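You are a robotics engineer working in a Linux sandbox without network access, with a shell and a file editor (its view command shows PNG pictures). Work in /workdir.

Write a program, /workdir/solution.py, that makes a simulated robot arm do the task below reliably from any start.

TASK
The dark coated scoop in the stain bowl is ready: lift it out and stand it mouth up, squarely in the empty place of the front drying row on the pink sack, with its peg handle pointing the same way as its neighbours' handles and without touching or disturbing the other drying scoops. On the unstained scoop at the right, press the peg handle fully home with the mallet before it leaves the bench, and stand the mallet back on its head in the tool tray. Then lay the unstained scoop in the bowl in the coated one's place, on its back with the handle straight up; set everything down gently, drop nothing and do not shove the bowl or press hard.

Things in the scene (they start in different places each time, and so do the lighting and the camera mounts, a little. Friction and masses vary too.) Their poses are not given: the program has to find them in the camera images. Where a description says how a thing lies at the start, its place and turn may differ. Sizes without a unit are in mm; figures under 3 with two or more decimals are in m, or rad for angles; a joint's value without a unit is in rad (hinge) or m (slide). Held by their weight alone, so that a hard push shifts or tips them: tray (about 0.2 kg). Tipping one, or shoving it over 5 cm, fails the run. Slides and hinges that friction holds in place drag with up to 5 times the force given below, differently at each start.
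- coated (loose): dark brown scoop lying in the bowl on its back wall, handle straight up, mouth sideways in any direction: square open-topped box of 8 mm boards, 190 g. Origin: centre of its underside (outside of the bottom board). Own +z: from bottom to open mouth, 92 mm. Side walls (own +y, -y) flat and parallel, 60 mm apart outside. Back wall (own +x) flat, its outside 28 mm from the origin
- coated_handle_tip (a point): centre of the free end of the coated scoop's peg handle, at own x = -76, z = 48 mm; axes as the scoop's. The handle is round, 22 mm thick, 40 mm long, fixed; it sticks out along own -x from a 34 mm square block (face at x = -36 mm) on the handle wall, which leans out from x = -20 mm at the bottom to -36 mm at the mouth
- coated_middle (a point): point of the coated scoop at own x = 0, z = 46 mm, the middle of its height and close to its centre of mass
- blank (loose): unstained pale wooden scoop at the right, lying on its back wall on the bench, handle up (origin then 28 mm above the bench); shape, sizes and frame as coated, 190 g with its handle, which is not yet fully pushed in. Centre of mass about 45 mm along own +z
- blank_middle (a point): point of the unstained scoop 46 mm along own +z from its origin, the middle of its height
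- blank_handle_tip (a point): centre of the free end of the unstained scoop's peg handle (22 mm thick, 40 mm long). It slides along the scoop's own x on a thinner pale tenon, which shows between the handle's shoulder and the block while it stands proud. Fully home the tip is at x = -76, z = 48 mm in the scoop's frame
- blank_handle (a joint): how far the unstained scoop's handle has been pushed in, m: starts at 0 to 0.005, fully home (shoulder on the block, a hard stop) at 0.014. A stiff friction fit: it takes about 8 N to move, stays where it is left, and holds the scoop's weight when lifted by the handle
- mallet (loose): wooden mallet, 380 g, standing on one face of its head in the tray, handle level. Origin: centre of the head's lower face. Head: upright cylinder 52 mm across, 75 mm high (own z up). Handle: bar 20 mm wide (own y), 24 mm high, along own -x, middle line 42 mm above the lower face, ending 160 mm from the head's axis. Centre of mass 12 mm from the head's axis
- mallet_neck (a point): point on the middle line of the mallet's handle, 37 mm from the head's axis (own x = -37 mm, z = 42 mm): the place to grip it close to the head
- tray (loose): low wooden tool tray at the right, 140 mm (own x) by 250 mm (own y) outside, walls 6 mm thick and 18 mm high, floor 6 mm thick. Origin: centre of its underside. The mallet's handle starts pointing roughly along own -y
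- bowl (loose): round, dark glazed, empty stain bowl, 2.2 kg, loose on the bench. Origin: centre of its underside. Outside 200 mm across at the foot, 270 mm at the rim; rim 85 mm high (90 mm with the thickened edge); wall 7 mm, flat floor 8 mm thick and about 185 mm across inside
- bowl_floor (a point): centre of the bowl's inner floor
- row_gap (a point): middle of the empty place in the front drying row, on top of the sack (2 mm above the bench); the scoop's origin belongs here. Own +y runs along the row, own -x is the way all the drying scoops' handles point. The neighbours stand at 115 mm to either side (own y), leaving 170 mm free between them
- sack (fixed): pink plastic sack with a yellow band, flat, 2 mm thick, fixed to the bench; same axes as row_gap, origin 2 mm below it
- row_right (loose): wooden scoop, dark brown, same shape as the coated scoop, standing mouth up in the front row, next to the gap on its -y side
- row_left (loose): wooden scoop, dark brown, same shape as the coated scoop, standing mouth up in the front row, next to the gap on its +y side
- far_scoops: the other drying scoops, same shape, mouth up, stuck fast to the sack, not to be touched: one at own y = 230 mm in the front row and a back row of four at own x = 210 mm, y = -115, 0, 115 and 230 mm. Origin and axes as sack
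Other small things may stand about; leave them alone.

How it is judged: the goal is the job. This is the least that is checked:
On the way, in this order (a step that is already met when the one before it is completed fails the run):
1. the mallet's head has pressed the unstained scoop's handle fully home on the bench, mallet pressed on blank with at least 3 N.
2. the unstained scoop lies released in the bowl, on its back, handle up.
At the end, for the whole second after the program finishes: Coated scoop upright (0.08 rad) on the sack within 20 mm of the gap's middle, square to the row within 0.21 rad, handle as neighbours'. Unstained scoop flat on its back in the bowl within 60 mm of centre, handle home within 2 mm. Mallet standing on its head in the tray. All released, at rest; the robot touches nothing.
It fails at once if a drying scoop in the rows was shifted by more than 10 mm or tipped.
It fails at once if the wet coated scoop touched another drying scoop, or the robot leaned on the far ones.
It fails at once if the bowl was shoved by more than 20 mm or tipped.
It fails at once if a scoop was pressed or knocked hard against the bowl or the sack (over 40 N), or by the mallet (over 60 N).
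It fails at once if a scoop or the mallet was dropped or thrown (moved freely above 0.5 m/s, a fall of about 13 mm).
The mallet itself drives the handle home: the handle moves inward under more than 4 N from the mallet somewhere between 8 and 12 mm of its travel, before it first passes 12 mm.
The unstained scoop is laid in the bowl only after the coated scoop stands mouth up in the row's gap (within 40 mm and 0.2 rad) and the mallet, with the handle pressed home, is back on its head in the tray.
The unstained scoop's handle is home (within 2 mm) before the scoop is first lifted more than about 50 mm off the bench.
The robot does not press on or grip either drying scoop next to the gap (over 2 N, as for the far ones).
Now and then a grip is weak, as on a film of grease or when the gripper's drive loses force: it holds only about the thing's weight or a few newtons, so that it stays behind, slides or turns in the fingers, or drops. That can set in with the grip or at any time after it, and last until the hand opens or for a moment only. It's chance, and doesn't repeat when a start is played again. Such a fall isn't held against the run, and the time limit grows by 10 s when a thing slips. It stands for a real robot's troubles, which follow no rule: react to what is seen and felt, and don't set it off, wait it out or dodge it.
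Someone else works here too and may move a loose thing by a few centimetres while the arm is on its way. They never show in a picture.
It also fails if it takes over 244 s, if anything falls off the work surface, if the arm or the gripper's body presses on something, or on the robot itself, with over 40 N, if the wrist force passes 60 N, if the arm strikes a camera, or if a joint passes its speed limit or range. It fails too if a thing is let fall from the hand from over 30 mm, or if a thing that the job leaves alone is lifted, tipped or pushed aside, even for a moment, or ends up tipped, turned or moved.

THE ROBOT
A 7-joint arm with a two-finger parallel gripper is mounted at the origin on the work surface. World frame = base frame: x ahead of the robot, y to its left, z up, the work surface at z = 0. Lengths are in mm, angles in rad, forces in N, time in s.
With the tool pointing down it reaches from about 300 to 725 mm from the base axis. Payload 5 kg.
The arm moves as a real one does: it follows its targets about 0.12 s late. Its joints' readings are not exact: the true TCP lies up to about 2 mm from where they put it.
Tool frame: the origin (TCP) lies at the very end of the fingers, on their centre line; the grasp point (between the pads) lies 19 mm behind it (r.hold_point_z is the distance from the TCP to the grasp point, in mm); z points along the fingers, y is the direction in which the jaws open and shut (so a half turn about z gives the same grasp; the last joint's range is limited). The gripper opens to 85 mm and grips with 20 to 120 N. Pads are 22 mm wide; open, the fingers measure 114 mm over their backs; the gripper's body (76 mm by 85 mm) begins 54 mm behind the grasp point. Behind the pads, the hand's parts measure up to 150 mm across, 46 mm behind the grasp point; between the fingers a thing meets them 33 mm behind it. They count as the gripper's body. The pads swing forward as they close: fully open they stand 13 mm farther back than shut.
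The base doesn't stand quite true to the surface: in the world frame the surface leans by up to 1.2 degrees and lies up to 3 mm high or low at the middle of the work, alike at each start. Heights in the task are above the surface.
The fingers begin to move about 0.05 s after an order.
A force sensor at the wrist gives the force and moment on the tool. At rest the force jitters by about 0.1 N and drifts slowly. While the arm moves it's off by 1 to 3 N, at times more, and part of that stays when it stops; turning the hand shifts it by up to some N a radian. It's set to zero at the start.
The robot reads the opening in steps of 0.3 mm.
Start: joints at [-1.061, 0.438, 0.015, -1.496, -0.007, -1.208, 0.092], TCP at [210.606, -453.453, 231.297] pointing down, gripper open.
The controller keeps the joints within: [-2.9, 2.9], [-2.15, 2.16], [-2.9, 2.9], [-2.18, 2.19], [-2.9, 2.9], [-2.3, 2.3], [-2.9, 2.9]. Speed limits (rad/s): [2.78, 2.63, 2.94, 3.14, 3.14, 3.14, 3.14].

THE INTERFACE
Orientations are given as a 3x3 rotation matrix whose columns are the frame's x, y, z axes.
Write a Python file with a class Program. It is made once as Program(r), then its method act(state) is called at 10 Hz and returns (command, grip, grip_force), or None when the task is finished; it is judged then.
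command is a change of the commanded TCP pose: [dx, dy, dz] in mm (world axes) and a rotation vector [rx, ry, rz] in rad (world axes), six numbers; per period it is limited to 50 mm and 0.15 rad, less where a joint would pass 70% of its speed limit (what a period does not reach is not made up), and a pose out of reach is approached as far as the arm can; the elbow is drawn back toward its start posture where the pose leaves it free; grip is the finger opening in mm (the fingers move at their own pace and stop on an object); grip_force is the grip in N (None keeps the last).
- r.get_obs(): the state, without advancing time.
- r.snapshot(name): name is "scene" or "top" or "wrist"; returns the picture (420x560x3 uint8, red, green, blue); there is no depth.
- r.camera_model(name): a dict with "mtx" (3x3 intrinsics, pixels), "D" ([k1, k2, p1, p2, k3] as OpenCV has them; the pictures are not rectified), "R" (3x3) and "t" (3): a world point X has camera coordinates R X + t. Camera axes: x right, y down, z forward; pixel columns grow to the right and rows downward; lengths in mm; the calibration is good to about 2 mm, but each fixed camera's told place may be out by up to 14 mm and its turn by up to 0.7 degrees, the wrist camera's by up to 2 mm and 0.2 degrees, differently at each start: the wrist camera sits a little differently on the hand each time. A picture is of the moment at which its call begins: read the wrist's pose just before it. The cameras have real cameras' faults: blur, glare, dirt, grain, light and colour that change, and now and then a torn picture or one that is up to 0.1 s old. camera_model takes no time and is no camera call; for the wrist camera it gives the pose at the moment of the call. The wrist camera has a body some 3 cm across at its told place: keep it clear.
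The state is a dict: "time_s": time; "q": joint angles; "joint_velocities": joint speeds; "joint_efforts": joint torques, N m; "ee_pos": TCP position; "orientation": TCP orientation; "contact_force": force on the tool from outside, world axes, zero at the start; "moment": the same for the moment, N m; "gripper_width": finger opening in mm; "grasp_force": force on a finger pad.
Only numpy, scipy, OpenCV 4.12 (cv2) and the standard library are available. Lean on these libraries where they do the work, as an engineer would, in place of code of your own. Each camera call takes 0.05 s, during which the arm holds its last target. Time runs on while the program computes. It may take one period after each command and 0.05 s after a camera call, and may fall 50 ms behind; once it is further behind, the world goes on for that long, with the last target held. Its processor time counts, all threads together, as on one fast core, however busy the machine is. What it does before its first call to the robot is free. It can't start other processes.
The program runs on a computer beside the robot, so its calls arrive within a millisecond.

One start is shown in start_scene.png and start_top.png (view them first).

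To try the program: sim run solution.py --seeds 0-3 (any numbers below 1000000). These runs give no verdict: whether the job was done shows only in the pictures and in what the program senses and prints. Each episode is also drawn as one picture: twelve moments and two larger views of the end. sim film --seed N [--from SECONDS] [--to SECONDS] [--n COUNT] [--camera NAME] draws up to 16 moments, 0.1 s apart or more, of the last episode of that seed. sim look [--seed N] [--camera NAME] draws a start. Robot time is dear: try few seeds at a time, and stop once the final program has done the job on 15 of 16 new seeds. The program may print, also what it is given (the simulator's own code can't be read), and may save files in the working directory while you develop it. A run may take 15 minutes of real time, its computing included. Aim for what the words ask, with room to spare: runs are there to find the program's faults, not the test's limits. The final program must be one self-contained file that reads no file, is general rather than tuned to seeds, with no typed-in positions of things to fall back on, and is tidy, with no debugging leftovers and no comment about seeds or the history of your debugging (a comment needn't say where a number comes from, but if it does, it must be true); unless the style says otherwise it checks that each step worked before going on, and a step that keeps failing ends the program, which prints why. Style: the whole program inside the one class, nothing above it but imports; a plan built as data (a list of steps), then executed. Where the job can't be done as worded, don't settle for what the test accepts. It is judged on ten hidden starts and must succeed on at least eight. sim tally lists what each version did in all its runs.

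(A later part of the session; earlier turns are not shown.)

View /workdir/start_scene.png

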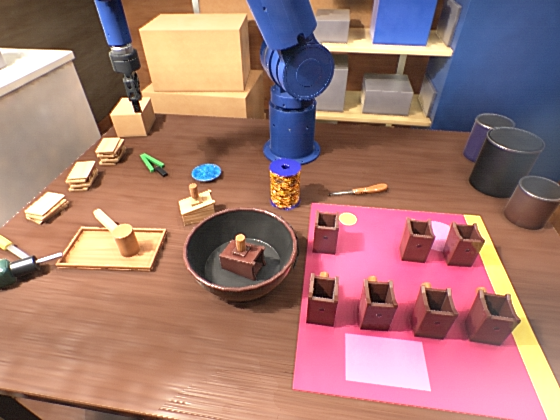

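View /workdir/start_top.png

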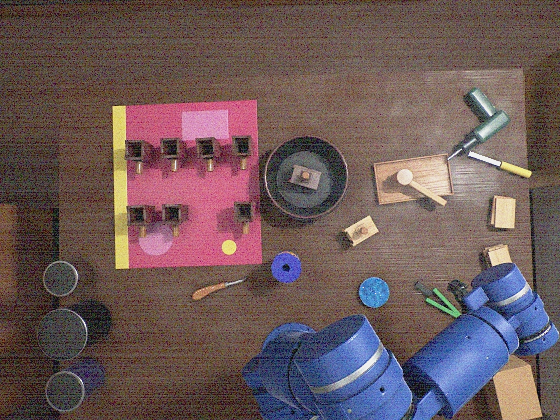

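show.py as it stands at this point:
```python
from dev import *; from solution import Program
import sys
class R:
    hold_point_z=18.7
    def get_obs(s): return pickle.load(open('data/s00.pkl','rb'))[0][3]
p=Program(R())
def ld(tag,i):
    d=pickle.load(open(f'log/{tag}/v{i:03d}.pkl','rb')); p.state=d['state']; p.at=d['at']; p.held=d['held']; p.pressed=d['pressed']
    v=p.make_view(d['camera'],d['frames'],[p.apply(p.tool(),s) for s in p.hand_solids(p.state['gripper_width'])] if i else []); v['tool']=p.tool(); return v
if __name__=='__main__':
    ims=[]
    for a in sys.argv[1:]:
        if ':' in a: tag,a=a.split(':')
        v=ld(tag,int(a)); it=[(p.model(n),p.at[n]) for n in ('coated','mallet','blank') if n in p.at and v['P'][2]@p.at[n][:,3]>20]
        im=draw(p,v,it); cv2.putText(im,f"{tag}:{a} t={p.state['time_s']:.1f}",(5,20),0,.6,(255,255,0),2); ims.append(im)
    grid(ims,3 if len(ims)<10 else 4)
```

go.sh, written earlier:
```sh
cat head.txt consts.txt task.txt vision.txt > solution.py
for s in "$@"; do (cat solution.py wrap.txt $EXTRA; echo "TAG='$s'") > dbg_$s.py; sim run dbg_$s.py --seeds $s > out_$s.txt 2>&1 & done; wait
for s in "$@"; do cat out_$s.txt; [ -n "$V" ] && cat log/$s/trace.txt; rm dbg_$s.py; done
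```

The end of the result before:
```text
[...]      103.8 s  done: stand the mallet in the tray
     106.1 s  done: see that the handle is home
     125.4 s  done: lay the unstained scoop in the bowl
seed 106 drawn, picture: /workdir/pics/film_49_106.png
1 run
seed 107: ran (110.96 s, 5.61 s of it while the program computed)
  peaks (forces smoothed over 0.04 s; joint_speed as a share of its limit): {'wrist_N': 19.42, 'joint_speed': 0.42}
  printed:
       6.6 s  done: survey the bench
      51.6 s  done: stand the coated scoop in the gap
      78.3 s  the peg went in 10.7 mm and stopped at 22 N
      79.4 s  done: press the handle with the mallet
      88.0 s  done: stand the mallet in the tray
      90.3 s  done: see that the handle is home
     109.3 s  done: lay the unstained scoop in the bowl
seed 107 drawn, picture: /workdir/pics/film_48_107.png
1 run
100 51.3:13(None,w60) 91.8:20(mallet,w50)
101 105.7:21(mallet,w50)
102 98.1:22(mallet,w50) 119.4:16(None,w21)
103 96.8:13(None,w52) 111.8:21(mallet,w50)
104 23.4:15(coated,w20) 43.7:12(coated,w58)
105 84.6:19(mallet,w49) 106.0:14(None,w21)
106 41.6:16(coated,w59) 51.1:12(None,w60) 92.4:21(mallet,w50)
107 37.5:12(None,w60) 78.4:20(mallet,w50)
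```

```bash
cd /workdir; mkdir -p old/D; cp -r log/10? old/D/; grep -h "look blank" log/101/trace.txt log/104/trace.txt; grep -A8 "pick mallet" log/105/trace.txt;  grep -B3 -A8 "slipped" log/104/trace.txt; cat > t10.py <<'E'
from show import *
ims=[]
for tag in sys.argv[1:]:
    v=ld(tag,0); p.overview(v); print([ (p.apply(T,p.middle('blank'))[:2],round(p.quality(p.shapes['proud'],[v],T),2)) for T in [p.at['blank']]+p.blank_places])
    ims.append(draw(p,v,[(p.shapes['proud'],T) for T in [p.at['blank']]+p.blank_places],(np.array([500,-250,0.]),800),3))
grid(ims,2)
E
python3 t10.py 101 104
```

View /workdir/m.png

```text
  64.1 [15] look blank views 3 q 0.24 rival 0.23 at [ 116.4 -324.9   38.1] down [ 1.   -0.02 -0.01]
  72.5 [18] look blank views 3 q 0.19 rival 0.18 at [ 545.  -394.5   31. ] down [1.   0.01 0.01]
  76.9 [19] look blank views 1 q 0.58 rival 0.33 at [ 545.7 -390.    30.9] down [1.   0.01 0.01]
 118.3 [28] look blank views 1 q 0.48 rival 0.25 at [ 546.6 -388.4   30.9] down [1.   0.01 0.01]
 120.6 [29] look blank views 1 q 0.56 rival 0.30 at [ 546.3 -388.7   30.9] down [1.   0.01 0.01]
 139.5 [34] look blank views 1 q 0.55 rival 0.30 at [461.4 -47.7  39.6] down [1.   0.01 0.01]
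  80.4 [22] look blank views 3 q 0.21 rival 0.18 at [ 575.4 -199.    30. ] down [ 1.   -0.02  0.  ]
  89.3 [25] look blank views 3 q 0.20 rival 0.19 at [ 483.3 -174.3   31.5] down [ 1.   -0.01  0.01]
  96.5 [28] look blank views 3 q 0.18 rival 0.16 at [ 240.6 -443.6   36.3] down [ 1.    0.02 -0.  ]
 105.7 [31] look blank views 3 q 0.20 rival 0.18 at [ 294.1 -527.6   35.5] down [ 1.   -0.02  0.01]
 113.2 [34] look blank views 3 q 0.30 rival 0.19 at [ 160.7 -643.3   40.1] down [ 0.02 -1.    0.  ]
 118.8 [36] look blank views 2 q 0.36 rival 0.28 at [ 136.6 -666.7   40.5] down [ 0.   -1.   -0.02]
  58.8 [14] pick mallet w52 90
  61.4 [15] track mallet 1.5 [0.51, 0.51, 0.32, 0.31]
  63.8 [16] track mallet 1.1 [0.46, 0.47, 0.37, 0.38]
  67.5 [17] hold 0.0 [1.4 1.5 1. ] q 0.26 w 51.8 f 8
  70.3 [18] the mallet has slipped by 26 mm and 0.01 rad
  70.3 [18] hold 25.88465702351922 [1.5 1.5 0. ] q 0.25 w 48.3 f 119
  72.3 [19] hold 0.0 [ 0.2  0.  -0.7] q 0.48 w 48.3 f 119
  72.3 [19] track blank 2.0 [0.61, 0.61, 0.39, 0.34]
  79.0 [19] touch after 19.5 low 113.5 F 6.6
  28.7 [8] track coated 0.8 [0.41, 0.41, 0.28, 0.21]
  31.0 [9] track coated 0.3 [0.35, 0.35, 0.24, 0.23]
  34.4 [10] hold 0.0 [-2.4 -0.6 -2. ] q 0.14 w 59.7 f 12
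  38.0 [11] the coated has slipped by 18 mm and 0.05 rad
  38.0 [11] hold 18.354139900374808 [ 4.2 -0.6 -2.7] q 0.29 w 58.0 f 75
  40.1 [12] hold 0.0 [-0.  -0.   0.1] q 0.54 w 58.0 f 75
  43.4 [12] touch after 18.5 low 10.8 F 6.3
  47.7 [13] site bowl [0.5, 0.1, 0.09, 0.5] moved [0.33 0.  ]
  51.1 [14] look coated views 2 q 0.56 rival 0.43 at [583.3 -30.3  55.5] down [ 0.    0.02 -1.  ] err [385.17   1.06]
  51.1 [14] pick coated w60 90
  54.3 [15] track coated 0.7 [0.61, 0.61, 0.24, 0.18]
  56.0 [16] track coated 0.2 [0.6, 0.6, 0.22, 0.23]
[(array([ 176.28, -505.9 ]), 0.27), (array([ 116.44, -324.94]), 0.23), (array([ 544.97, -394.49]), 0.36), (array([ 144.95, -637.38]), 0.19), (array([ 228.86, -609.42]), 0.19)]
[(array([ 173.88, -479.48]), 0.28), (array([ 575.43, -199.05]), 0.28), (array([ 483.35, -174.32]), 0.26), (array([ 240.6 , -443.64]), 0.22), (array([ 294.11, -527.55]), 0.19)]
```

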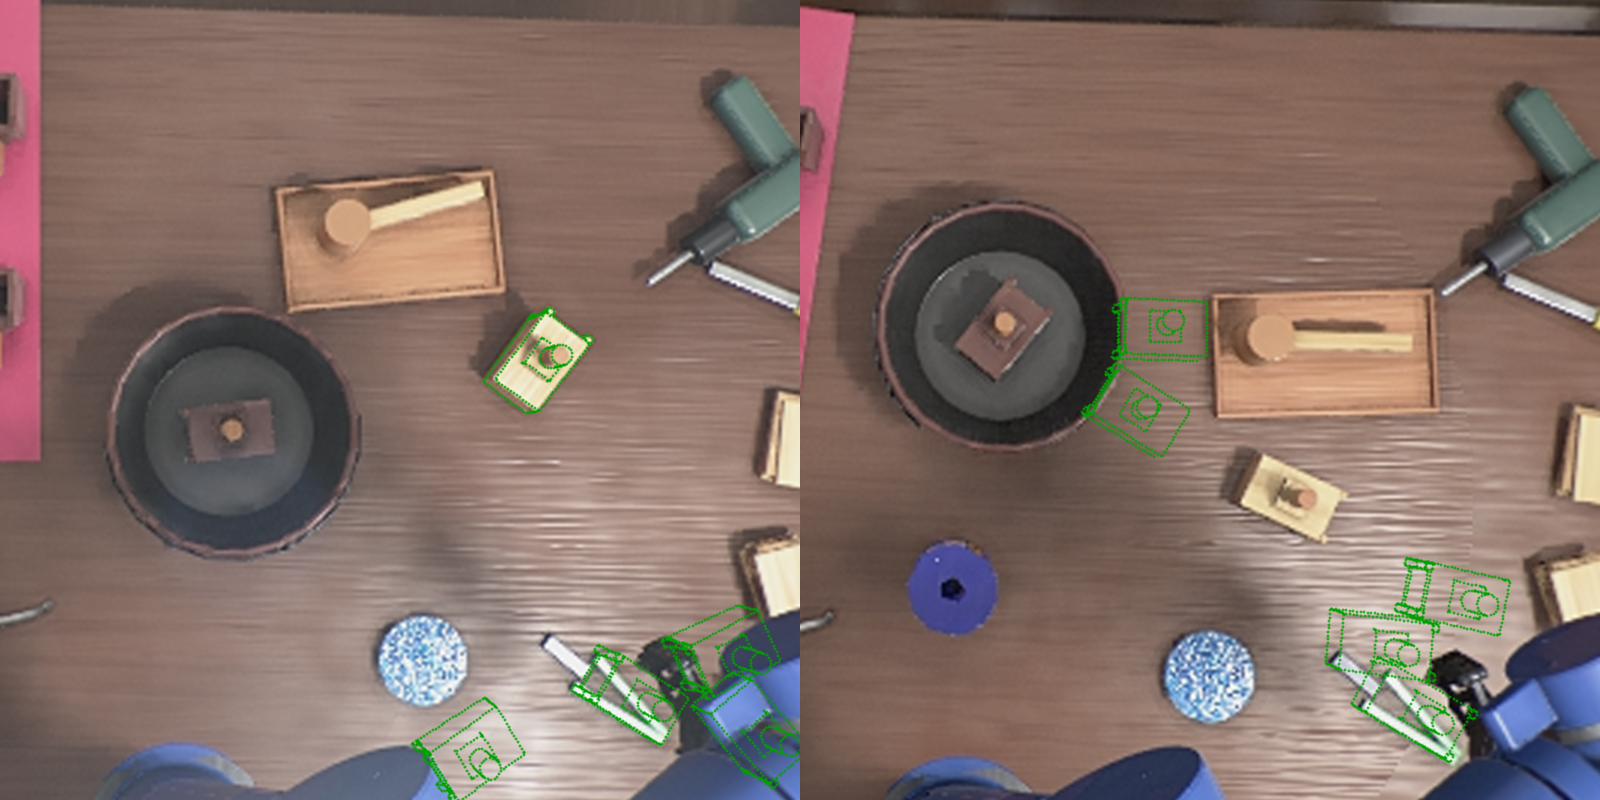

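```bash
cd /workdir && cat head.txt consts.txt task.txt; wc -l *.txt
```

```bash
cd /workdir && cat vision.txt; cat t4.py t10.py probe2.py go.sh show.py; ls log data
```

```text
from itertools import chain, compress

import cv2
import numpy as np
from scipy.spatial import ConvexHull
from scipy.spatial.transform import Rotation


class Program:
    """Swap the coated scoop in the stain bowl for the unstained one, its handle pressed home.

    The top camera gives an overview; edge models fitted to wrist pictures give the exact poses.
    A small planner chooses grasps and routes against a height map and a model of the arm, and
    regrasps where one grasp cannot do. Every touch-down is by feel. Lengths are in mm.
    Poses are 4x4 matrices. The motions are generators that yield one command per period.
    """

    class Setback(Exception):
        """A step did not work out; it is tried again from what is seen then."""

    TRIES = 6
    PERIOD = 0.1

    # The bench in the robot's frame, z = a + b x + c y, measured by touching it.
    BENCH = np.array([11.4, -0.0171, -0.0022])
    # The wrist camera's mean offset from its told place, fitted to views from several sides.
    WRIST_CAMERA_SHIFT = np.array([1.7, 2.6, 1.0])
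    # The arm's joint axes and the links after them, fitted to its readings.
    SHOULDER = np.array([0, 0, 330.98])
    AXES = np.array([(0, 0, 1), (0, 1, 0), (0, 0, 1), (0, -1, 0), (0, 0, 1), (0, -1, 0), (0, 0, 1)])
    LINKS = np.array([(0, 99.8, 0), (0, 0, 420.14), (0, -82.68, 0), (0, 0, 340.72),
                      (0, -59.84, 0), (0, 0, 358.79), (0, 0, 0)])
    POSTURE_PULL = np.array([0, 1, 1, 1, 0.5, 1, 0]) * 0.055
    # Planned motions stay inside these, clear of the stops and of a straight elbow or wrist.
    JOINT_LOW = np.array([-2.6, -0.5, -2.6, -2.1, -1.7, -2.2, -2.75])
    JOINT_HIGH = np.array([2.6, 1.6, 2.6, -0.15, 1.7, -0.25, 2.75])

    # The drying scoops in the frame of the gap, and the heights of what things stand on.
    ROW_PLACES = [(0, -115), (0, 115), (0, 230), (210, -115), (210, 0), (210, 115), (210, 230)]
    FLOORS = {"row": 2, "tray": 6, "bowl": 8}
    DESTINATION = {"coated": "row", "mallet": "tray", "blank": "bowl"}
    GRIP_FORCE = {"coated": 70, "mallet": 115, "blank": 70}
    # Own directions that can point down when a thing lies still; a scoop's last two are on its peg.
    BACK, BOTTOM = (1, 0, 0), (0, 0, -1)
    SCOOP_RESTS = [BACK, BOTTOM, (0, 0, 1), (0, 1, 0), (0, -1, 0), (-37, 0, -56), (-38, 0, 40)]
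    RESTS = {"coated": SCOOP_RESTS, "blank": SCOOP_RESTS,
             "mallet": [BOTTOM, (-0.1, 1, 0), (-0.1, -1, 0)]}
    PEG_HOME, PEG_TRAVEL = 104, 14          # the tip's height when home, and its longest way there
    PRESS_LIMIT = 45                        # N, just above the peg's greatest friction
    GOOD_FIT, POOR_FIT = 0.33, 0.22

    def __init__(self, r):
        self.r = r
        self.state = r.get_obs()
        self.home = np.array(self.state["q"])
        self.target = self.tool()           # the commanded pose
        self.opening, self.squeeze = 85.0, 20.0
        self.shapes = self.build_shapes()
        self.grasps = self.build_grasps()
        self.at = {}                        # the believed pose of each thing
        self.lost = set()                   # things that may lie any way up
        self.blank_places = []              # further places where the unstained scoop may be
        self.visited = []                   # poses that things were lately taken from
        self.held = None                    # name, pose in the tool frame and width of the grip
        self.pressed = False
        self.press_force = 0.0              # at which the last press ended
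        # Title, action, its arguments, and how many steps to go back after a setback.
        self.plan = [
            ("survey the bench", self.survey, (), 0),
            ("stand the coated scoop in the gap", self.bring, ("coated",), 0),
            ("press the handle with the mallet", self.press_handle, (), 0),
            ("stand the mallet in the tray", self.bring, ("mallet",), 0),
            ("see that the handle is home", self.check_handle, (), 2),
            ("lay the unstained scoop in the bowl", self.bring, ("blank",), 0),
        ]
        self.commands = self.execute()

    def act(self, state):
        self.state = state
        return next(self.commands, None)

    def execute(self):
        index, setbacks = 0, [0] * len(self.plan)
        while index < len(self.plan):
            title, action, arguments, back = self.plan[index]
            try:
                yield from self.recover_hand()
                yield from action(*arguments)
                self.report(f"done: {title}")
                index += 1
            except self.Setback as why:
                setbacks[index] += 1
                if setbacks[index] == self.TRIES:
                    self.report(f"giving up, could not {title}: {why}")
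                    return
                self.report(f"setback ({title}): {why}")
                index -= back

    def report(self, text):
        print(f"{self.state['time_s']:6.1f} s  {text}")

    # ------------------------------------------------------------------ steps

    def survey(self):
        """Find everything roughly from above, then the row exactly with the wrist camera."""
        self.overview(self.take_view("top"))
        x, y, _ = self.apply(self.at["row"], (50, 0, 0))
        yield from self.view_from(self.on_bench(x, y, 50)[:3, 3], 210, 0, self.yaw(self.at["row"]))
        if self.update_site("row", self.take_view(), 50) < self.POOR_FIT:
            raise self.Setback("the drying rows are not where the overview put them")

    def bring(self, name):
        """Put a thing in its place, in as many grasps as it takes, and see that it is there."""
        for _ in range(6):
            if self.held is None:
                yield from self.look(name)
                if self.in_place(name):
                    return
                grasp, goal = self.choose_transfer(name)
                yield from self.pick(name, grasp)
            else:
                goal = None
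            yield from self.place(name, goal)
        raise self.Setback(f"the {name} is still not in its place")

    def press_handle(self):
        """Take the mallet and press the peg down with its head until the peg stops."""
        if self.held:
            yield from self.place("mallet", None)
        yield from self.look("blank")
        if self.tilt(self.at["blank"], self.BACK) > 0.1:
            raise self.Setback("the unstained scoop does not lie on its back")
        yield from self.look("mallet")
        if self.tilt(self.at["mallet"], self.BOTTOM) > 0.05:
            yield from self.bring("mallet")
        grasp, _ = self.choose_grasp("mallet", self.over_peg())
        if grasp is None:
            raise self.Setback("no way to take the mallet to the peg")
        yield from self.pick("mallet", grasp)

        # The scoop is checked from just beside it, where the head does not hide it.
        for _ in range(3):
            hover = yield from self.carry([self.over_peg()], aside=50)
            view = self.take_view()
            if self.state["grasp_force"] < 0.85 * self.squeeze:
                raise self.Setback("the grip on the mallet is too weak to press with")
            if not self.check_hold(view) and self.track("blank", view) < 10:
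                break
        else:
            raise self.Setback("the mallet or the unstained scoop keeps moving")
        goal = min(self.over_peg(), key=lambda T: self.apart(T, hover)[1])
        yield from self.move(goal @ np.linalg.inv(self.held["pose"]), 80)
        self.press_force = yield from self.press()
        yield from self.move(self.pose((0, 0, 30)) @ self.target, 60)
        self.check_hold(self.take_view(), pushed=True)
        if not self.press_force:
            raise self.Setback("the mallet met no hard stop")

    def check_handle(self):
        """Compare a slanting view of the peg with models of it at home and standing proud."""
        view = yield from self.look("blank")
        score = lambda key: self.fit(self.shapes[key], [view], [self.at["blank"]], 6, 3, 1)[0][0]
        # A press beyond the peg's greatest friction outweighs a slight doubt in the picture.
        benefit = 0.04 if self.press_force > self.PRESS_LIMIT else 0.005
        if max(score("half proud"), score("proud")) > score("scoop") + benefit:
            raise self.Setback("it still stands proud")
        self.pressed = True

    def over_peg(self):
        """Poses of the mallet with its head centred a little above the unstained scoop's peg."""
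        x, y, _ = self.apply(self.at["blank"], (-76, 0, 48))
        yaws = self.yaw(self.at["tray"]) + np.pi / 2 + np.array([0, 0.4, -0.4])
        return self.spun(x, y, self.PEG_HOME + self.PEG_TRAVEL + 14, yaws=yaws)

    def press(self):
        """Push through the peg's friction; returns the force at the hard stop, or 0 without one."""
        zero = yield from self.feel_down(36, 8)
        if zero is None:
            return 0.0
        face = lambda: self.height(self.at["mallet"][:3, 3])
        heights, forces, drags = [face()], [0.0], []
        while heights[0] - heights[-1] < self.PEG_TRAVEL + 3:
            heights.append(face())
            forces.append(self.force()[2] - zero)
            travel, rising = heights[0] - heights[-1], forces[-1] - forces[-2] > 1.5
            if heights[-2] - heights[-1] > 0.15 and not rising:
                drags.append(forces[-1])
            drag = np.percentile(drags, 80) if len(drags) > 5 else self.PRESS_LIMIT
            if forces[-1] > min(drag + 10, self.PRESS_LIMIT):
                yield from self.tick(self.pose((0, 0, 1.5)) @ self.target)
                self.report(f"the peg went in {travel:.1f} mm and stopped at {forces[-1]:.0f} N")
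                return forces[-1]
            step = 0.12 if rising or forces[-1] > 30 else 0.3 if travel < 8 else 0.2
            yield from self.tick(self.pose((0, 0, -step)) @ self.target)
        return 0.0

    def in_place(self, name):
        T, site = self.at[name], self.at[self.DESTINATION[name]]
        x, y, _ = self.apply(np.linalg.inv(site), self.centre(name))
        if name == "coated":
            distance, angle = self.apart(T, site)
            return distance < 14 and angle < 0.15 and self.tilt(T, self.BOTTOM) < 0.05
        if name == "mallet":
            return abs(x) < 36 and abs(y) < 90 and self.tilt(T, self.BOTTOM) < 0.05
        return np.hypot(x, y) < 35 and self.tilt(T, self.BACK) < 0.05

    def goals(self, name):
        """The poses in which a thing may be left."""
        site = self.at[self.DESTINATION[name]]
        if name == "coated":
            return [site]
        if name == "mallet":
            return [site @ self.pose((x, 40, self.FLOORS["tray"]), self.turn(0, 0, np.pi / 2 + a))
                    for x in (0, -15) for a in (0, 0.3, -0.3)]
        return self.spun(*site[:2, 3], self.FLOORS["bowl"], self.resting(name, self.BACK),
                         np.arange(24) * np.pi / 12)

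    def open_places(self, name):
        """A few places on the bench near a thing where nothing stands."""
        roomy = self.terrain(name, 70)
        bearings = np.arange(-0.75, self.bearing(self.at["row"][:3, 3]), 0.13)
        places = [self.on_bench(r * np.cos(a), r * np.sin(a))[:3, 3]
                  for r in (470, 540, 610) for a in bearings]
        places = [p for p in places if self.clearance(roomy, p[None]) > -1]
        return sorted(places, key=lambda p: np.linalg.norm(p - self.centre(name)))[:8:2]

    def stops(self, name, places):
        """Poses to put a thing down in for a new grasp, but not those it has just come from."""
        terrain, points, poses = self.terrain(name, 12), self.model(name)["point"][::3], []
        for down in self.RESTS[name][:5]:
            rest = self.resting(name, down)
            for x, y, _ in places:
                for T in self.spun(x, y, self.floor(x, y), rest, np.arange(16) * np.pi / 8):
                    body = self.apply(T, points)
                    radii = np.linalg.norm(body[:, :2], axis=1)
                    if (self.clearance(terrain, body) > -4
                            and (self.floor(x, y) or 390 < radii.min() and radii.max() < 700)):
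                        poses.append(T)
        return [T for T in poses
                if all(d > 25 or a > 0.25 for d, a in (self.apart(T, U) for U in self.visited))]

    def stages(self, name):
        """Yield lists of poses to aim for: the goals, then the stops one grasp away from them,
        then two, and so on. Stops on the bench come only after those in the bowl or the tray."""
        goals = self.goals(name)
        yield goals
        terrain, grasps = self.terrain(name, 9), self.grasps[name]
        usable = lambda T: np.array([self.hand_fits(T @ g["pose"], g["hand"], terrain, spare=1)
                                     for g in grasps])
        vessel = [self.at["tray" if name == "mallet" else "bowl"][:3, 3]]
        for places in (vessel, vessel + self.open_places(name)):
            onward = np.any([usable(T) for T in goals], axis=0)
            left = [(T, usable(T)) for T in self.stops(name, places)]
            for _ in range(4):
                ways = np.array([np.sum(fits & onward) for _, fits in left])
                if not ways.any():
                    break
                many = ways >= 0.6 * ways.max()
                for chosen in (many, (ways > 0) & ~many):
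                    yield [T for T, _ in compress(left, chosen)]
                onward = np.any([fits for _, fits in compress(left, ways)], axis=0)
                left = list(compress(left, ways == 0))

    # ------------------------------------------------------------------ picking and placing

    def pick(self, name, grasp):
        """Close in on a grasp, looking again on the way, then grip and lift a little."""
        self.opening, self.squeeze = grasp["opening"], 20.0
        ahead = lambda gap: self.at[name] @ grasp["pose"] @ self.pose((0, 0, -gap))
        yield from self.travel([ahead(75)])
        for gap in (35, 0):
            if self.track(name, self.take_view()) > 10:
                yield from self.move(self.target @ self.pose((0, 0, -40)), 100)
                raise self.Setback(f"the {name} has been moved")
            yield from self.move(ahead(gap + 30), 60, guard=8, settle=False)
            yield from self.move(ahead(gap), 35, guard=8)

        # Closing drives the pads forward, so the hand eases up as they close, and the grip is
        # made firm only when the thing is off the floor.
        gripped = self.target
        yield from self.set_fingers(grasp["width"] + 6, 20)
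        for _ in range(5):
            self.opening -= 2
            yield from self.tick(self.pose((0, 0, 0.4)) @ self.target)
        yield from self.set_fingers(0, 20)
        if abs(self.state["gripper_width"] - grasp["width"]) > 5:
            yield from self.let_go(grasp["opening"])
            self.lost.add(name)
            raise self.Setback(f"the fingers missed the {name}")
< truncated lines 290-725 >
...           - np.arccos((reach ** 2 + fore ** 2 - upper ** 2) / (2 * reach * fore)))
        forearm = np.r_[np.cos(slope) * wrist[:2] / np.hypot(*wrist[:2]), np.sin(slope)]
        return (forearm @ T[:3, 2] < np.cos(0.3 + 0.2 * spare)
                and self.clearance(terrain, self.apply(T, points)) > 5)

    def choose_transfer(self, name):
        """A grasp and a pose to carry the thing to: its goal, or else a stop on the way there."""
        for goals in self.stages(name):
            grasp, goal = self.choose_grasp(name, goals)
            if grasp:
                self.visited = self.visited[-3:] + [self.at[name]]
                return grasp, goal
        self.lost.add(name)
        raise self.Setback(f"no way to take the {name} as it lies")

    def choose_grasp(self, name, goals):
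        """The easiest grasp and goal with room for the hand at both ends and a route between."""
        start, terrain, pairs = self.at[name], self.terrain(name, 6), []
        for grasp in self.grasps[name]:
            take, points = start @ grasp["pose"], grasp["hand"]
            if not self.hand_fits(take, points, terrain):
                continue
            for goal in goals:
                leave = goal @ grasp["pose"]
                if self.hand_fits(leave, points, terrain):
                    distance, angle = self.apart(take, leave)
                    cost = (grasp["cost"] + 3 * (take[2, 2] + leave[2, 2]) + distance / 500
                            + 0.2 * self.apart(self.target, take)[1] + 0.25 * angle)
                    pairs.append((cost, grasp, goal))
        pairs.sort(key=lambda pair: pair[0])

        reached = {}
        for _, grasp, goal in pairs[:60]:
            take = start @ grasp["pose"]
            if id(grasp) not in reached:
                ahead = take @ self.pose((0, 0, -75))
                route = self.route(self.joints(), self.target, ahead, spare=0.1)
                joints = route and self.predict(route[-1][1][-1], self.line(ahead, take), 0.1)
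                reached[id(grasp)] = joints[-1] if joints else None
            load = {"name": name, "pose": np.linalg.inv(grasp["pose"]), "width": grasp["width"]}
            if reached[id(grasp)] is not None and self.route(
                    reached[id(grasp)], take, goal @ grasp["pose"], load, spare=0.1):
                return grasp, goal
        return None, None

    def route(self, q, start, end, load=None, spare=0.0):
        """Legs (poses, joints) that rise, cross low over the terrain and come down, or None."""
        points, pivot, vias = self.hand_points(85), np.zeros(3), []
        if load:
            name = load["name"]
            points = np.vstack([self.hand_points(load["width"]),
                                self.apply(load["pose"], self.model(name)["point"][::3])])
            pivot = self.apply(load["pose"], self.middle(name))
            vias = self.round_the_row(self.apply(start, pivot), self.apply(end, pivot))
        terrain = self.terrain(load and load["name"], 15)
        for turns in (0, 1):
            poses = self.line(start, end, pivot, vias, turns)
            needed = np.array([20 - self.clearance(terrain, self.apply(T, points)) for T in poses])
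            apart = abs(np.subtract.outer(range(len(poses)), range(len(poses))))
            lifts = np.maximum((needed - 12 * np.maximum(apart - 1, 0)).max(1), 0)
            poses = [self.pose((0, 0, lift)) @ T for T, lift in zip(poses, lifts)]
            legs, joints = [], [q]
            for leg in (self.line(start, poses[0]), poses, self.line(poses[-1], end)):
                joints = joints and self.predict(joints[-1], leg, spare)
                legs.append((leg, joints))
            if joints:
                return legs
        return None

    def round_the_row(self, start, end):
        """Waypoints that lead into the gap from the front, so nothing can fall on a neighbour."""
        row = self.at["row"]
        a, b = self.apply(np.linalg.inv(row), [start, end])
        if np.linalg.norm(b[:2]) > 30 or abs(a[1]) < 45:
            return []
        side = np.sign(a[1])
        corners = [(-125, 170 * side)] * int(abs(a[1]) > 190) + [(-115, 50 * side), (-65, 0)]
        return [self.apply(row, (x, y, b[2])) for x, y in corners]

    def line(self, start, end, pivot=np.zeros(3), vias=(), turns=0):
        """Closely spaced poses: the tool point `pivot` runs straight from waypoint to waypoint
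        while the tool's axis swings over and the tool twists about it, the short or long way."""
        swing = Rotation.align_vectors([end[:3, 2]], [start[:3, 2]])[0]
        rest = (swing.as_matrix() @ start[:3, :3]).T @ end[:3, :3]
        twist = np.arctan2(rest[1, 0], rest[0, 0])
        twist -= turns * np.copysign(2 * np.pi, twist)
        stops = np.array([self.apply(start, pivot), *vias, self.apply(end, pivot)])
        way = np.r_[0, np.cumsum(np.linalg.norm(np.diff(stops, axis=0), axis=1) + 1e-6)]
        share = np.linspace(0, 1, 2 + int(max(way[-1] / 20, (swing.magnitude() + abs(twist)) / 0.12)))
        places = np.column_stack([np.interp(share * way[-1], way, c) for c in stops.T])
        turned = (Rotation.from_rotvec(np.outer(share, swing.as_rotvec())).as_matrix() @ start[:3, :3]
                  @ Rotation.from_rotvec(np.outer(share, (0, 0, twist))).as_matrix())
        return [self.pose(p - R @ pivot, R) for p, R in zip(places, turned)]

    def kinematics(self, q):
        """The tool's pose and the Jacobian, whose linear part is in metres."""
        p, R, origins, axes = self.SHOULDER, np.eye(3), [], []
        steps = Rotation.from_rotvec(self.AXES * q[:, None]).as_matrix()
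        for step, axis, link in zip(steps, self.AXES, self.LINKS):
            origins.append(p)
            axes.append(R @ axis)
            R = R @ step
            p = p + R @ link
        axes = np.array(axes)
        return self.pose(p, R * (-1, -1, 1)), np.c_[np.cross(axes, p - origins) / 1000, axes].T

    def predict(self, q, poses, spare=0.0):
        """The joint angles the controller would take along the poses, or None if it cannot."""
        low = np.minimum(self.JOINT_LOW + spare * (self.POSTURE_PULL == 0), q - 0.03)
        high = np.maximum(self.JOINT_HIGH - spare * (self.POSTURE_PULL == 0), q + 0.03)
        path = []
        for T in poses:
            before = q
            for pull in (1.5, 0, 0, 0):
                now, J = self.kinematics(q)
                error = np.r_[(T[:3, 3] - now[:3, 3]) / 1000,
                              cv2.Rodrigues(T[:3, :3] @ now[:3, :3].T)[0].ravel()]
                if not pull and abs(error).max() < 0.002:
                    break
                drift = pull * self.POSTURE_PULL * (self.home - q)
                q = q + drift + J.T @ np.linalg.solve(J @ J.T + 1e-5 * np.eye(6), error - J @ drift)
            else:
                return None
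            if np.any(q < low) or np.any(q > high) or abs(q - before).max() > 0.45:
                return None
            path.append(q)
        return path

    # ------------------------------------------------------------------ moving

    def tool(self):
        return self.pose(self.state["ee_pos"], self.state["orientation"])

    def joints(self):
        return np.array(self.state["q"])

    def force(self):
        return np.array(self.state["contact_force"])

    def free_force(self):
        """The force to measure a touch from: the present one, unless that is a touch already."""
        return self.force() * (np.linalg.norm(self.force()) < 8)

    def tick(self, target):
        """Command one period, and notice if the fingers close on what they held."""
        step = np.r_[target[:3, 3] - self.target[:3, 3],
                     Rotation.from_matrix(target[:3, :3] @ self.target[:3, :3].T).as_rotvec()]
        self.target = target
        yield step, self.opening, self.squeeze
        held = self.held
        if held and held["sure"]:
            self.at[held["name"]] = self.tool() @ held["pose"]
            if self.state["gripper_width"] < held["width"] - 6:
                held["sure"] = False
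                self.at[held["name"]] = self.grounded(held["name"], self.at[held["name"]])
                raise self.Setback(f"the {held['name']} slipped out of the fingers")

    def wait(self, seconds):
        for _ in range(round(seconds / self.PERIOD)):
            yield from self.tick(self.target)

    def set_fingers(self, opening, force):
        """Open or close, and wait until the fingers have stopped."""
        self.opening, self.squeeze = opening, force
        yield from self.wait(0.2)
        for _ in range(25):
            width = self.state["gripper_width"]
            yield from self.wait(self.PERIOD)
            if abs(self.state["gripper_width"] - width) < 0.4:
                break

    def follow(self, poses, speed, joints=None, guard=20):
        """Run through the poses with smooth ends; back off if the force changes by `guard`."""
        times = [max(d / speed, a / min(1.1, speed / 150), 1e-4)
                 for d, a in map(self.apart, poses, poses[1:])]
        if joints:
            times = np.maximum(times, abs(np.diff(joints, axis=0)).max(1) / 1.3)
        times = np.r_[0, np.cumsum(times)]
        if times[-1] < 0.005:
            return
        cruise = int(np.ceil(times[-1] / self.PERIOD))
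        progress = np.cumsum(np.convolve(np.ones(cruise), np.ones(4 if speed > 70 else 2)))
        zero = self.free_force()
        for index in np.interp(progress / progress[-1] * times[-1], times, range(len(poses))):
            k = min(int(index), len(poses) - 2)
            A, B, u = poses[k], poses[k + 1], index - k
            turn = u * Rotation.from_matrix(B[:3, :3] @ A[:3, :3].T).as_rotvec()
            yield from self.tick(self.pose(A[:3, 3] + u * (B[:3, 3] - A[:3, 3]),
                                           self.turn(*turn) @ A[:3, :3]))
            push = self.force() - zero
            if np.linalg.norm(push) > guard and push @ (B[:3, 3] - A[:3, 3]) < 0:
                back = (A[:3, 3] - B[:3, 3]) / np.linalg.norm(A[:3, 3] - B[:3, 3])
                yield from self.tick(self.pose(4 * back) @ self.tool())
                yield from self.wait(0.3)
                raise self.Setback("the hand met something on its way")

    def come_to_rest(self):
        """Wait for the arm to catch up, and make up for any step the controller fell short of."""
        for k in range(8):
            yield from self.wait(self.PERIOD)
            if k >= 1 and abs(np.array(self.state["joint_velocities"])).max() < 0.012:
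                break
        distance, angle = self.apart(self.tool(), self.target)
        if distance > 5 or angle > 0.03:
            wanted, self.target = self.target, self.tool()
            yield from self.follow(self.line(self.target, wanted), 50)
            yield from self.wait(0.4)

    def move(self, end, speed, guard=20, settle=True):
        poses = self.line(self.target, end)
        yield from self.follow(poses, speed, self.predict(self.joints(), poses), guard)
        if settle:
            yield from self.come_to_rest()

    def run_route(self, ends):
        """Go to the first of the tool poses `ends` that has a route; returns its index."""
        for index, end in enumerate(ends[:30]):
            legs = self.route(self.joints(), self.target, end, self.held)
            if legs:
                speeds = (130, 170, 70) if self.held else (200, 300, 150)
                for (poses, joints), speed in zip(legs, speeds):
                    yield from self.follow(poses, speed, joints)
                yield from self.come_to_rest()
                return index
        return None

    def travel(self, ends):
        """Go to one of the tool poses, if need be by way of an upright pose at mid reach."""
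        if (yield from self.run_route(ends)) is not None:
            return
        bearing = self.bearing(self.target[:3, 3])
        upright = self.pose(R=self.turn(0, 0, bearing)) @ self.pose((520, 0, 260), np.diag([1, -1, -1]))
        if (yield from self.run_route([upright])) is None:
            yield from self.move(self.pose((0, 0, max(0, 200 - self.target[2, 3]))) @ self.target, 100)
            yield from self.move(upright, 100)
        if (yield from self.run_route(ends)) is None:
            raise self.Setback("the arm has no way there")

    def carry(self, choices, above=0, aside=0):
        """Carry the held thing to hover by a pose from the first usable list; returns that pose."""
        name, grasp = self.held["name"], np.linalg.inv(self.held["pose"])
        width = self.held["width"]
        terrain, points = self.terrain(name, 6), self.hand_points(min(width + 22, 85), width)
        for goals in choices:
            goals = [T for T in goals if self.hand_fits(T @ grasp, points, terrain)]
            goals.sort(key=lambda T: np.dot(self.apart(T @ grasp, self.target), (0.003, 1)))
            index = yield from self.run_route(
                [self.pose((0, 0, above)) @ T @ grasp @ self.pose((-aside, 0, 0)) for T in goals])
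            if index is not None:
                return goals[index]
        yield from self.put_down_here()
        self.lost.add(name)
        raise self.Setback(f"the {name} cannot be carried there as it is held")

    def feel_down(self, limit, quick):
        """Creep down until something resists, a little faster for the first `quick` mm.
        Returns the vertical force before the touch, or None if `limit` is reached first."""
        top, readings = self.target[2, 3], [self.force()[2]]
        zero = self.free_force()[2]
        while readings[-1] - zero < 3.5:
            depth = top - self.target[2, 3]
            if depth > limit:
                return None
            step = np.clip(0.3 + 0.08 * (quick - depth), 0.3, 0.9)
            yield from self.tick(self.pose((0, 0, -step)) @ self.target)
            readings.append(self.force()[2])
            zero = np.median(readings[-25:-3] or readings[:1])
        return zero

    def touch_down(self, limit, quick):
        """Lower by feel and take back the arm's lag; returns whether anything was felt."""
        zero = yield from self.feel_down(limit, quick)
        if zero is not None:
            yield from self.tick(self.pose((0, 0, 0.7)) @ self.target)
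            for _ in range(2):
                relief = np.clip((self.force()[2] - zero - 4) / 30, 0, 0.6)
                yield from self.tick(self.pose((0, 0, relief)) @ self.target)
        return zero is not None

   55 coarse.txt
   81 consts.txt
   20 head.txt
   14 inject.txt
   17 o0.txt
   17 o1.txt
   17 o2.txt
   16 o3.txt
   18 out_0.txt
   15 out_1.txt
   12 out_100.txt
   14 out_101.txt
   12 out_102.txt
   14 out_103.txt
   14 out_104.txt
   13 out_105.txt
   12 out_106.txt
   12 out_107.txt
   20 out_11.txt
   14 out_2.txt
   15 out_3.txt
   14 out_4.txt
   12 out_5.txt
   14 out_6.txt
  902 task.txt
  311 vision.txt
   46 wrap.txt
 1721 total
```

```text
    # ------------------------------------------------------------------ geometry

    @staticmethod
    def pose(p=(0, 0, 0), R=np.eye(3)):
        T = np.eye(4)
        T[:3, :3], T[:3, 3] = R, p
        return T

    @staticmethod
    def turn(*rotvec):
        return Rotation.from_rotvec(rotvec).as_matrix()

    @staticmethod
    def apply(T, points):
        return np.asarray(points, float) @ T[:3, :3].T + T[:3, 3]

    @staticmethod
    def apart(A, B):
        """Distance and angle between two poses."""
        cos = (np.trace(A[:3, :3].T @ B[:3, :3]) - 1) / 2
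        return np.linalg.norm(A[:3, 3] - B[:3, 3]), np.arccos(np.clip(cos, -1, 1))

    @staticmethod
    def bearing(point):
        return np.arctan2(point[1], point[0])

    @staticmethod
    def yaw(T):
        return np.arctan2(T[1, 0], T[0, 0])

    def tilt(self, T, down):
        """Angle between a thing's own direction `down` and straight into the bench."""
        cos = -self.on_bench(0, 0)[:3, 2] @ T[:3, :3] @ down / np.linalg.norm(down)
        return np.arccos(np.clip(cos, -1, 1))

    @staticmethod
    def box(xs, ys, zs):
        return np.array([(x, y, z) for x in xs for y in ys for z in zs], float)

    @staticmethod
    def cylinder(radius, z0, z1, sides=20):
        a = np.arange(sides) * 2 * np.pi / sides
        return np.vstack([np.c_[radius * np.cos(a), radius * np.sin(a), np.full(sides, z)]
                          for z in (z0, z1)])

    def on_bench(self, x, y, height=0.0, yaw=0.0):
        """The frame that lies level with the bench, `height` above the place (x, y)."""
        z0, slope_x, slope_y = self.BENCH
        R = self.turn(slope_y, -slope_x, 0) @ self.turn(0, 0, yaw)
        return self.pose((x, y, z0 + slope_x * x + slope_y * y + height), R)

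    def height(self, points):
        """Height of world points above the bench."""
        return points[..., 2] - self.BENCH[0] - points[..., :2] @ self.BENCH[1:]

    # ------------------------------------------------------------------ shapes

    def shape(self, solids, loops=(), step=4.0):
        """Edge model of convex solids and further closed lines, as evenly spaced samples.

        A sample has a point, a tangent and the normals of the faces that meet there. A "soft"
        one lies on a rounded surface and shows only where it is part of the outline.
        """
        edges, planes = [], []
        for corners in solids:
            hull = ConvexHull(corners)
            planes.append(np.unique(hull.equations.round(4), axis=0))
            normal = hull.equations[:, :3]
            for i, others in enumerate(hull.neighbors):
                for k, j in enumerate(others):
                    cos = normal[i] @ normal[j]
                    if i < j and cos < 0.9999:
                        a, b = corners[np.delete(hull.simplices[i], k)]
                        edges.append((a, b, normal[i], normal[j], cos > 0.85))
        for loop in loops:
            edges += [(a, b, a * 0, a * 0, False) for a, b in zip(loop, np.roll(loop, 1, axis=0))]
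        rows = []
        for a, b, n1, n2, soft in edges:
            length = np.linalg.norm(b - a)
            count = max(1, round(length / step))
            rows += [np.r_[a + (b - a) * (k + 0.5) / count, (b - a) / length, n1, n2, soft]
                     for k in range(count)]
        rows = np.array(rows)
        return {"point": rows[:, :3], "tangent": rows[:, 3:6], "n1": rows[:, 6:9],
                "n2": rows[:, 9:12], "soft": rows[:, 12] > 0, "planes": planes, "solids": solids,
                "corners": np.vstack(solids) if solids else rows[:, :3]}

    def scoop_solids(self, proud=0.0):
        """Body, peg, block and the four horns of the side walls."""
        sides = (-30, 30)
        solids = [np.vstack([self.box((-20, 28), sides, (0,)), self.box((-35.5, 28), sides, (91,))]),
                  self.cylinder(11, -76 - proud, -36 - proud)[:, [2, 1, 0]] + (0, 0, 48),
                  self.box((-36, -22), (-17, 17), (31, 65))]
        for ys in ((-30, -22), (22, 30)):
            for outline in (((28, 90), (28, 97), (23, 97), (8, 91), (8, 90)),
                            ((-35.5, 90), (-35.5, 97), (-31, 97), (-16, 91), (-16, 90))):
                solids.append(np.array([(x, y, z) for x, z in outline for y in ys], float))
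        return solids

    def rectangle(self, xs, ys, z):
        return self.box(xs, ys, (z,))[[0, 1, 3, 2]]

    def build_shapes(self):
        mouth = self.rectangle((-27.5, 20), (-22, 22), 91)
        places = [np.array([x, y, 0.0]) for x, y in self.ROW_PLACES]
        return {
            "scoop": self.shape(self.scoop_solids(), [mouth]),
            "proud": self.shape(self.scoop_solids(11.5), [mouth]),
            "half proud": self.shape(self.scoop_solids(5.5), [mouth]),
            "row": self.shape([s + p for p in places for s in self.scoop_solids()[:2]],
                              [mouth + p for p in places], step=8),
            "mallet": self.shape([self.cylinder(26, 0, 75, 36),
                                  self.box((-160, -20), (-10, 10), (30, 54))], step=5),
            "tray": self.shape([self.box((-70, 70), (-125, 125), (0, 18))],
                               [self.rectangle((-64, 64), (-119, 119), 18)], step=10),
            "tray parts": [self.box((-70, 70), (-125, 125), (6,))]
            + [self.box((64 * s, 70 * s), (-125, 125), (18,)) for s in (-1, 1)]
            + [self.box((-70, 70), (119 * s, 125 * s), (18,)) for s in (-1, 1)],
            "bowl": self.shape([], [self.cylinder(r, z, z, 60)[:60]
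                                    for r, z in ((135, 85), (127.5, 86), (95.5, 8))], step=20),
        }

    def visible_edges(self, shape, T, view):
        """World points and image normals of the model's edge samples that the camera can see."""
        eye = (view["eye"] - T[:3, 3]) @ T[:3, :3]
        ray = eye - shape["point"]
        outline = (ray * shape["n1"]).sum(1) * (ray * shape["n2"]).sum(1) < 0
        keep = np.flatnonzero(outline | ~shape["soft"])
        for planes in shape["planes"]:
            start = shape["point"][keep] @ planes[:, :3].T + planes[:, 3] + 0.3
            rate = ray[keep] @ planes[:, :3].T + 1e-9
            cross = -start / rate
            enter = np.where(rate < 0, cross, 0).max(1)
            leave = np.where(rate > 0, cross, 1).min(1)
            keep = keep[leave <= np.maximum(enter, 0)]
        points = self.apply(T, shape["point"][keep])
        along = (self.project(view, points + shape["tangent"][keep] @ T[:3, :3].T)
                 - self.project(view, points))
        length = np.linalg.norm(along, axis=1)
        clear = length > 0.3 * np.median(length)
        return points[clear], (along[:, ::-1] * (1, -1) / (length[:, None] + 1e-9))[clear]

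    # ------------------------------------------------------------------ pictures

    @staticmethod
    def project(view, points):
        h = points @ view["P"][:, :3].T + view["P"][:, 3]
        return h[..., :2] / np.maximum(h[..., 2:], 1.0)

    @staticmethod
    def sample(image, uv):
        return cv2.remap(image, uv.astype(np.float32), None, cv2.INTER_LINEAR)

    def make_view(self, camera, frames, screens=()):
        """An undistorted picture with its edge field; `screens` are solids that hide things."""
        K, R, t = (np.array(camera[k], float) for k in ("mtx", "R", "t"))
        a, b, c = frames
        median = np.maximum(np.minimum(a, b), np.minimum(np.maximum(a, b), c))
        image = cv2.undistort(median, K, np.array(camera["D"], float)).astype(np.float32)
        view = {"P": K @ np.c_[R, t], "eye": -R.T @ t, "image": image}

        view["open"] = self.uncovered(view, screens)

        smooth = cv2.GaussianBlur(image, (0, 0), 0.8)
        gx, gy = (cv2.Scharr(smooth, -1, *d, scale=1 / 32) for d in ((1, 0), (0, 1)))
        add = np.ones((1, 3), np.float32)
        cos2, sin2 = cv2.transform(gx * gx - gy * gy, add), cv2.transform(2 * gx * gy, add)
        power = cv2.magnitude(cos2, sin2) + 1e-6
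        size = np.sqrt(power)
        contrast = size / (cv2.GaussianBlur(size, (0, 0), 4) + 0.5)
        strength = np.tanh(np.maximum(contrast - 0.8, 0) / 1.2) * view["open"]
        view["field"] = cv2.merge([strength, cos2 / power, sin2 / power])
        return view

    def uncovered(self, view, solids):
        """1 for the pixels that are off the border and not covered by any of the solids."""
        mask = np.zeros(view["image"].shape[:2], np.float32)
        mask[8:-8, 8:-8] = 1
        for corners in solids:
            uv = np.clip(self.project(view, corners), -5000, 5000).astype(np.int32)
            cv2.fillConvexPoly(mask, cv2.convexHull(uv), 0)
        return mask

    def edge_response(self, view, uv, normals):
        """How clearly an edge of each sample's direction shows at the pixels uv[sample, k]."""
        f = self.sample(view["field"], uv)
        nx, ny = normals[:, :1], normals[:, 1:]
        agree = f[..., 1] * (nx * nx - ny * ny) + f[..., 2] * 2 * nx * ny
        return f[..., 0] * np.maximum(agree, 0) ** 3

    def direction_maps(self, view):
        """Slightly widened edge strength for each of twelve edge directions."""
        if "maps" not in view:
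            strength, cos2, sin2 = cv2.split(view["field"])
            maps = []
            for a in np.arange(12) * np.pi / 6:
                agree = np.maximum(cos2 * float(np.cos(a)) + sin2 * float(np.sin(a)), 0)
                widened = cv2.dilate(strength * agree * agree * agree, np.ones((3, 3), np.uint8))
                maps.append(cv2.GaussianBlur(widened, (0, 0), 1.0) + 0.2 * (1 - view["open"]))
            view["maps"] = np.array(maps, np.float32)
        return view["maps"]

    # ------------------------------------------------------------------ model fitting

    def sweep(self, shape, views, starts, reach, step, count, axes=None):
        """The best poses among `starts`, each shifted over a square grid along two axes."""
        axes = self.on_bench(0, 0)[:3, :2] if axes is None else axes
        ticks = np.arange(-round(reach / step), round(reach / step) + 1) * step
        shifts = np.array([(a, b) for a in ticks for b in ticks]) @ axes.T
        found = []
        for T in starts:
            score = np.zeros(len(shifts))
            for view in views:
                maps = self.direction_maps(view)
                _, rows, cols = maps.shape
                points, normals = self.visible_edges(shape, T, view)
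                pick = np.linspace(0, len(points) - 1, min(len(points), 110)).astype(int)
                layer = np.round(np.arctan2(normals[pick, 1], normals[pick, 0]) * 12 / np.pi) % 12
                base = (view["P"][:, :3] @ points[pick].T + view["P"][:, 3:]).astype(np.float32)
                moved = (view["P"][:, :3] @ shifts.T).astype(np.float32)
                u, v, w = base[:, :, None] + moved[:, None, :]
                w = np.maximum(w, 1)
                u = np.clip(u / w + 0.5, 0, cols - 1).astype(np.int32)
                v = np.clip(v / w + 0.5, 0, rows - 1).astype(np.int32)
                index = (layer.astype(np.int32)[:, None] * rows + v) * cols + u
                score += maps.take(index).mean(0)
            grid = score.reshape(len(ticks), -1)
            peaks = np.flatnonzero(grid >= cv2.dilate(grid, np.ones((5, 5), np.uint8)))
            for k in peaks[np.argsort(-score[peaks])[:3]]:
                found.append((score[k], self.pose(shifts[k]) @ T))
        best = []
        for _, T in sorted(found, key=lambda f: -f[0]):
            if all(d > 2 * step or a > 0.3 for d, a in (self.apart(T, B) for B in best)):
                best.append(T)
                if len(best) == count:
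                    break
        return best

    def refine(self, shape, views, T, freedom):
        """Pull a pose onto the nearest edges; the columns of `freedom` are the allowed twists."""
        total = np.zeros(freedom.shape[1])
        for sigma in (4, 3, 2.5, 2, 1.5, 1.5, 1.2):
            offsets = np.linspace(-2 * sigma, 2 * sigma, 25)
            centre = self.apply(T, shape["corners"].mean(0))
            H, g = 0.3 * np.eye(len(total)), -0.3 * total
            for view in views:
                points, normals = self.visible_edges(shape, T, view)
                uv = self.project(view, points)
                response = self.edge_response(
                    view, uv[:, None] + offsets[:, None] * normals[:, None], normals)
                response = response * np.exp(-0.5 * (offsets / (1.5 * sigma)) ** 2)
                error = offsets[response.argmax(1)]
                weight = response.max(1) / (1 + (error / sigma) ** 2)
                P = view["P"]
                depth = np.maximum(points @ P[2, :3] + P[2, 3], 1)[:, None]
                push = (normals @ P[:2, :3] - (normals * uv).sum(1)[:, None] * P[2, :3]) / depth
                J = np.c_[push, np.cross(points - centre, push) / 40] @ freedom
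                H += J.T @ (J * weight[:, None])
                g += J.T @ (weight * error)
            change = np.linalg.solve(H, g)
            total += change
            twist = freedom @ change
            T = self.pose(centre + twist[:3], self.turn(*twist[3:] / 40)) @ self.pose(-centre) @ T
        return T

    def evidence(self, shape, view, T):
        """Summed edge response along the model, and the numbers of open and of masked samples."""
        points, normals = self.visible_edges(shape, T, view)
        uv = self.project(view, points)[:, None]
        near = uv + np.array([-1.0, 0, 1])[:, None] * normals[:, None]
        seen = self.sample(view["open"], uv).sum()
        return self.edge_response(view, near, normals).max(1).sum(), seen, len(points) - seen

    def quality(self, shape, views, T):
        """Mean edge response along the model; masked samples count a little against it."""
        totals, seen, masked = np.array([self.evidence(shape, view, T) for view in views]).T
        return float(np.mean((totals + 0.045 * masked) / (seen + 0.3 * masked)))

    def level_freedom(self):
        """The twists that keep a thing level: three shifts and the turn about the vertical."""
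        return np.kron(np.eye(2), self.on_bench(0, 0)[:3, :3])[:, [0, 1, 2, 5]]

    def fit(self, shape, views, starts, reach, step=4.0, count=6):
        """Candidate poses of a thing that rests level, as (quality, pose), the best first."""
        found = []
        for start in self.sweep(shape, views, starts, reach, step, count):
            T = self.refine(shape, views, start, self.level_freedom())
            drift = self.height(T[:3, 3]) - self.height(start[:3, 3])
            found.append((self.quality(shape, views, T), self.pose((0, 0, -drift)) @ T))
        return sorted(found, key=lambda f: -f[0])

    def hand_solids(self, width):
        """Outline of the palm and the fingers in the tool frame, for masking the wrist picture."""
        half, tip = width / 2, -self.setback(width)
        solids = [self.box((-22, 22), (-36, 36), (-83, -110))]
        for side in (-1, 1):
            part = lambda x, ys, zs: self.box((-x, x), side * np.array(ys), zs)
            solids += [
                part(13, (half - 1, half + 10), (tip + 2, tip - 38)),
                np.vstack([part(9, (half, half + 13), (tip - 8,)),
                           part(11, (half + 4, half + 24), (tip - 42,))]),
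                np.vstack([part(21, (half + 3, half + 20), (tip - 42, tip - 52)),
                           part(21, (4, 24), (-92,))]),
                np.vstack([part(10, (half + 5, half + 36), (tip - 48,)),
                           part(12, (20, half + 42), (-95,))])]
        return solids

    @staticmethod
    def setback(width):
        """How far the pads stand back from the TCP at an opening."""
        return 13 * (width / 85) ** 2
from dev import *; from solution import Program
import sys
class R:
    hold_point_z=18.7
    def __init__(s,d): s.d=d
    def get_obs(s): return s.d[0][3]
ims=[]; ATS=[]
for k in range(20):
    d=pickle.load(open(f'data/s{k:02d}.pkl','rb')); p=Program(R(d)); S=p.shapes; t=time.time()
    v=p.make_view(d[0][1],[q[2] for q in d[:3]]); p.overview(v); ATS.append(p.at)
    print(k,round(time.time()-t,1),[round(p.quality(S['proud'],[v],T),2) for T in [p.at['blank']]+p.blank_places])
    ims.append(draw(p,v,[(S['mallet'],p.at['mallet']),(S['proud'],p.at['blank'])])[60:300,250:550])
grid(ims,5); pickle.dump(ATS,open('data/ats.pkl','wb'))
from show import *
ims=[]
for tag in sys.argv[1:]:
    v=ld(tag,0); p.overview(v); print([ (p.apply(T,p.middle('blank'))[:2],round(p.quality(p.shapes['proud'],[v],T),2)) for T in [p.at['blank']]+p.blank_places])
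    ims.append(draw(p,v,[(p.shapes['proud'],T) for T in [p.at['blank']]+p.blank_places],(np.array([500,-250,0.]),800),3))
grid(ims,2)
import numpy as np, pickle, glob
class Program:
    def __init__(s,r):
        pics=[(n,r.camera_model(n),r.snapshot(n),r.get_obs()) for n in ('top','top','top','scene','scene','scene')]
        k=len(glob.glob('data/s*.pkl')); pickle.dump(pics,open(f'data/s{k:02d}.pkl','wb')); print(k)
    def act(s,st): return None
cat head.txt consts.txt task.txt vision.txt > solution.py
for s in "$@"; do (cat solution.py wrap.txt $EXTRA; echo "TAG='$s'") > dbg_$s.py; sim run dbg_$s.py --seeds $s > out_$s.txt 2>&1 & done; wait
for s in "$@"; do cat out_$s.txt; [ -n "$V" ] && cat log/$s/trace.txt; rm dbg_$s.py; done
from dev import *; from solution import Program
import sys
class R:
    hold_point_z=18.7
    def get_obs(s): return pickle.load(open('data/s00.pkl','rb'))[0][3]
p=Program(R())
def ld(tag,i):
    d=pickle.load(open(f'log/{tag}/v{i:03d}.pkl','rb')); p.state=d['state']; p.at=d['at']; p.held=d['held']; p.pressed=d['pressed']
    v=p.make_view(d['camera'],d['frames'],[p.apply(p.tool(),s) for s in p.hand_solids(p.state['gripper_width'])] if i else []); v['tool']=p.tool(); return v
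if __name__=='__main__':
    ims=[]
    for a in sys.argv[1:]:
        if ':' in a: tag,a=a.split(':')
        v=ld(tag,int(a)); it=[(p.model(n),p.at[n]) for n in ('coated','mallet','blank') if n in p.at and v['P'][2]@p.at[n][:,3]>20]
        im=draw(p,v,it); cv2.putText(im,f"{tag}:{a} t={p.state['time_s']:.1f}",(5,20),0,.6,(255,255,0),2); ims.append(im)
    grid(ims,3 if len(ims)<10 else 4)
data:
ats.pkl
s00.pkl
s01.pkl
s02.pkl
s03.pkl
s04.pkl
s05.pkl
s06.pkl
s07.pkl
s08.pkl
s09.pkl
s10.pkl
s11.pkl
s12.pkl
s13.pkl
s14.pkl
s15.pkl
s16.pkl
s17.pkl
s18.pkl
s19.pkl
t0.pkl
t13.pkl
w0.pkl
w11.pkl
w2.pkl

log:
0
1
100
101
102
103
104
105
106
107
11
2
3
4
5
6
```

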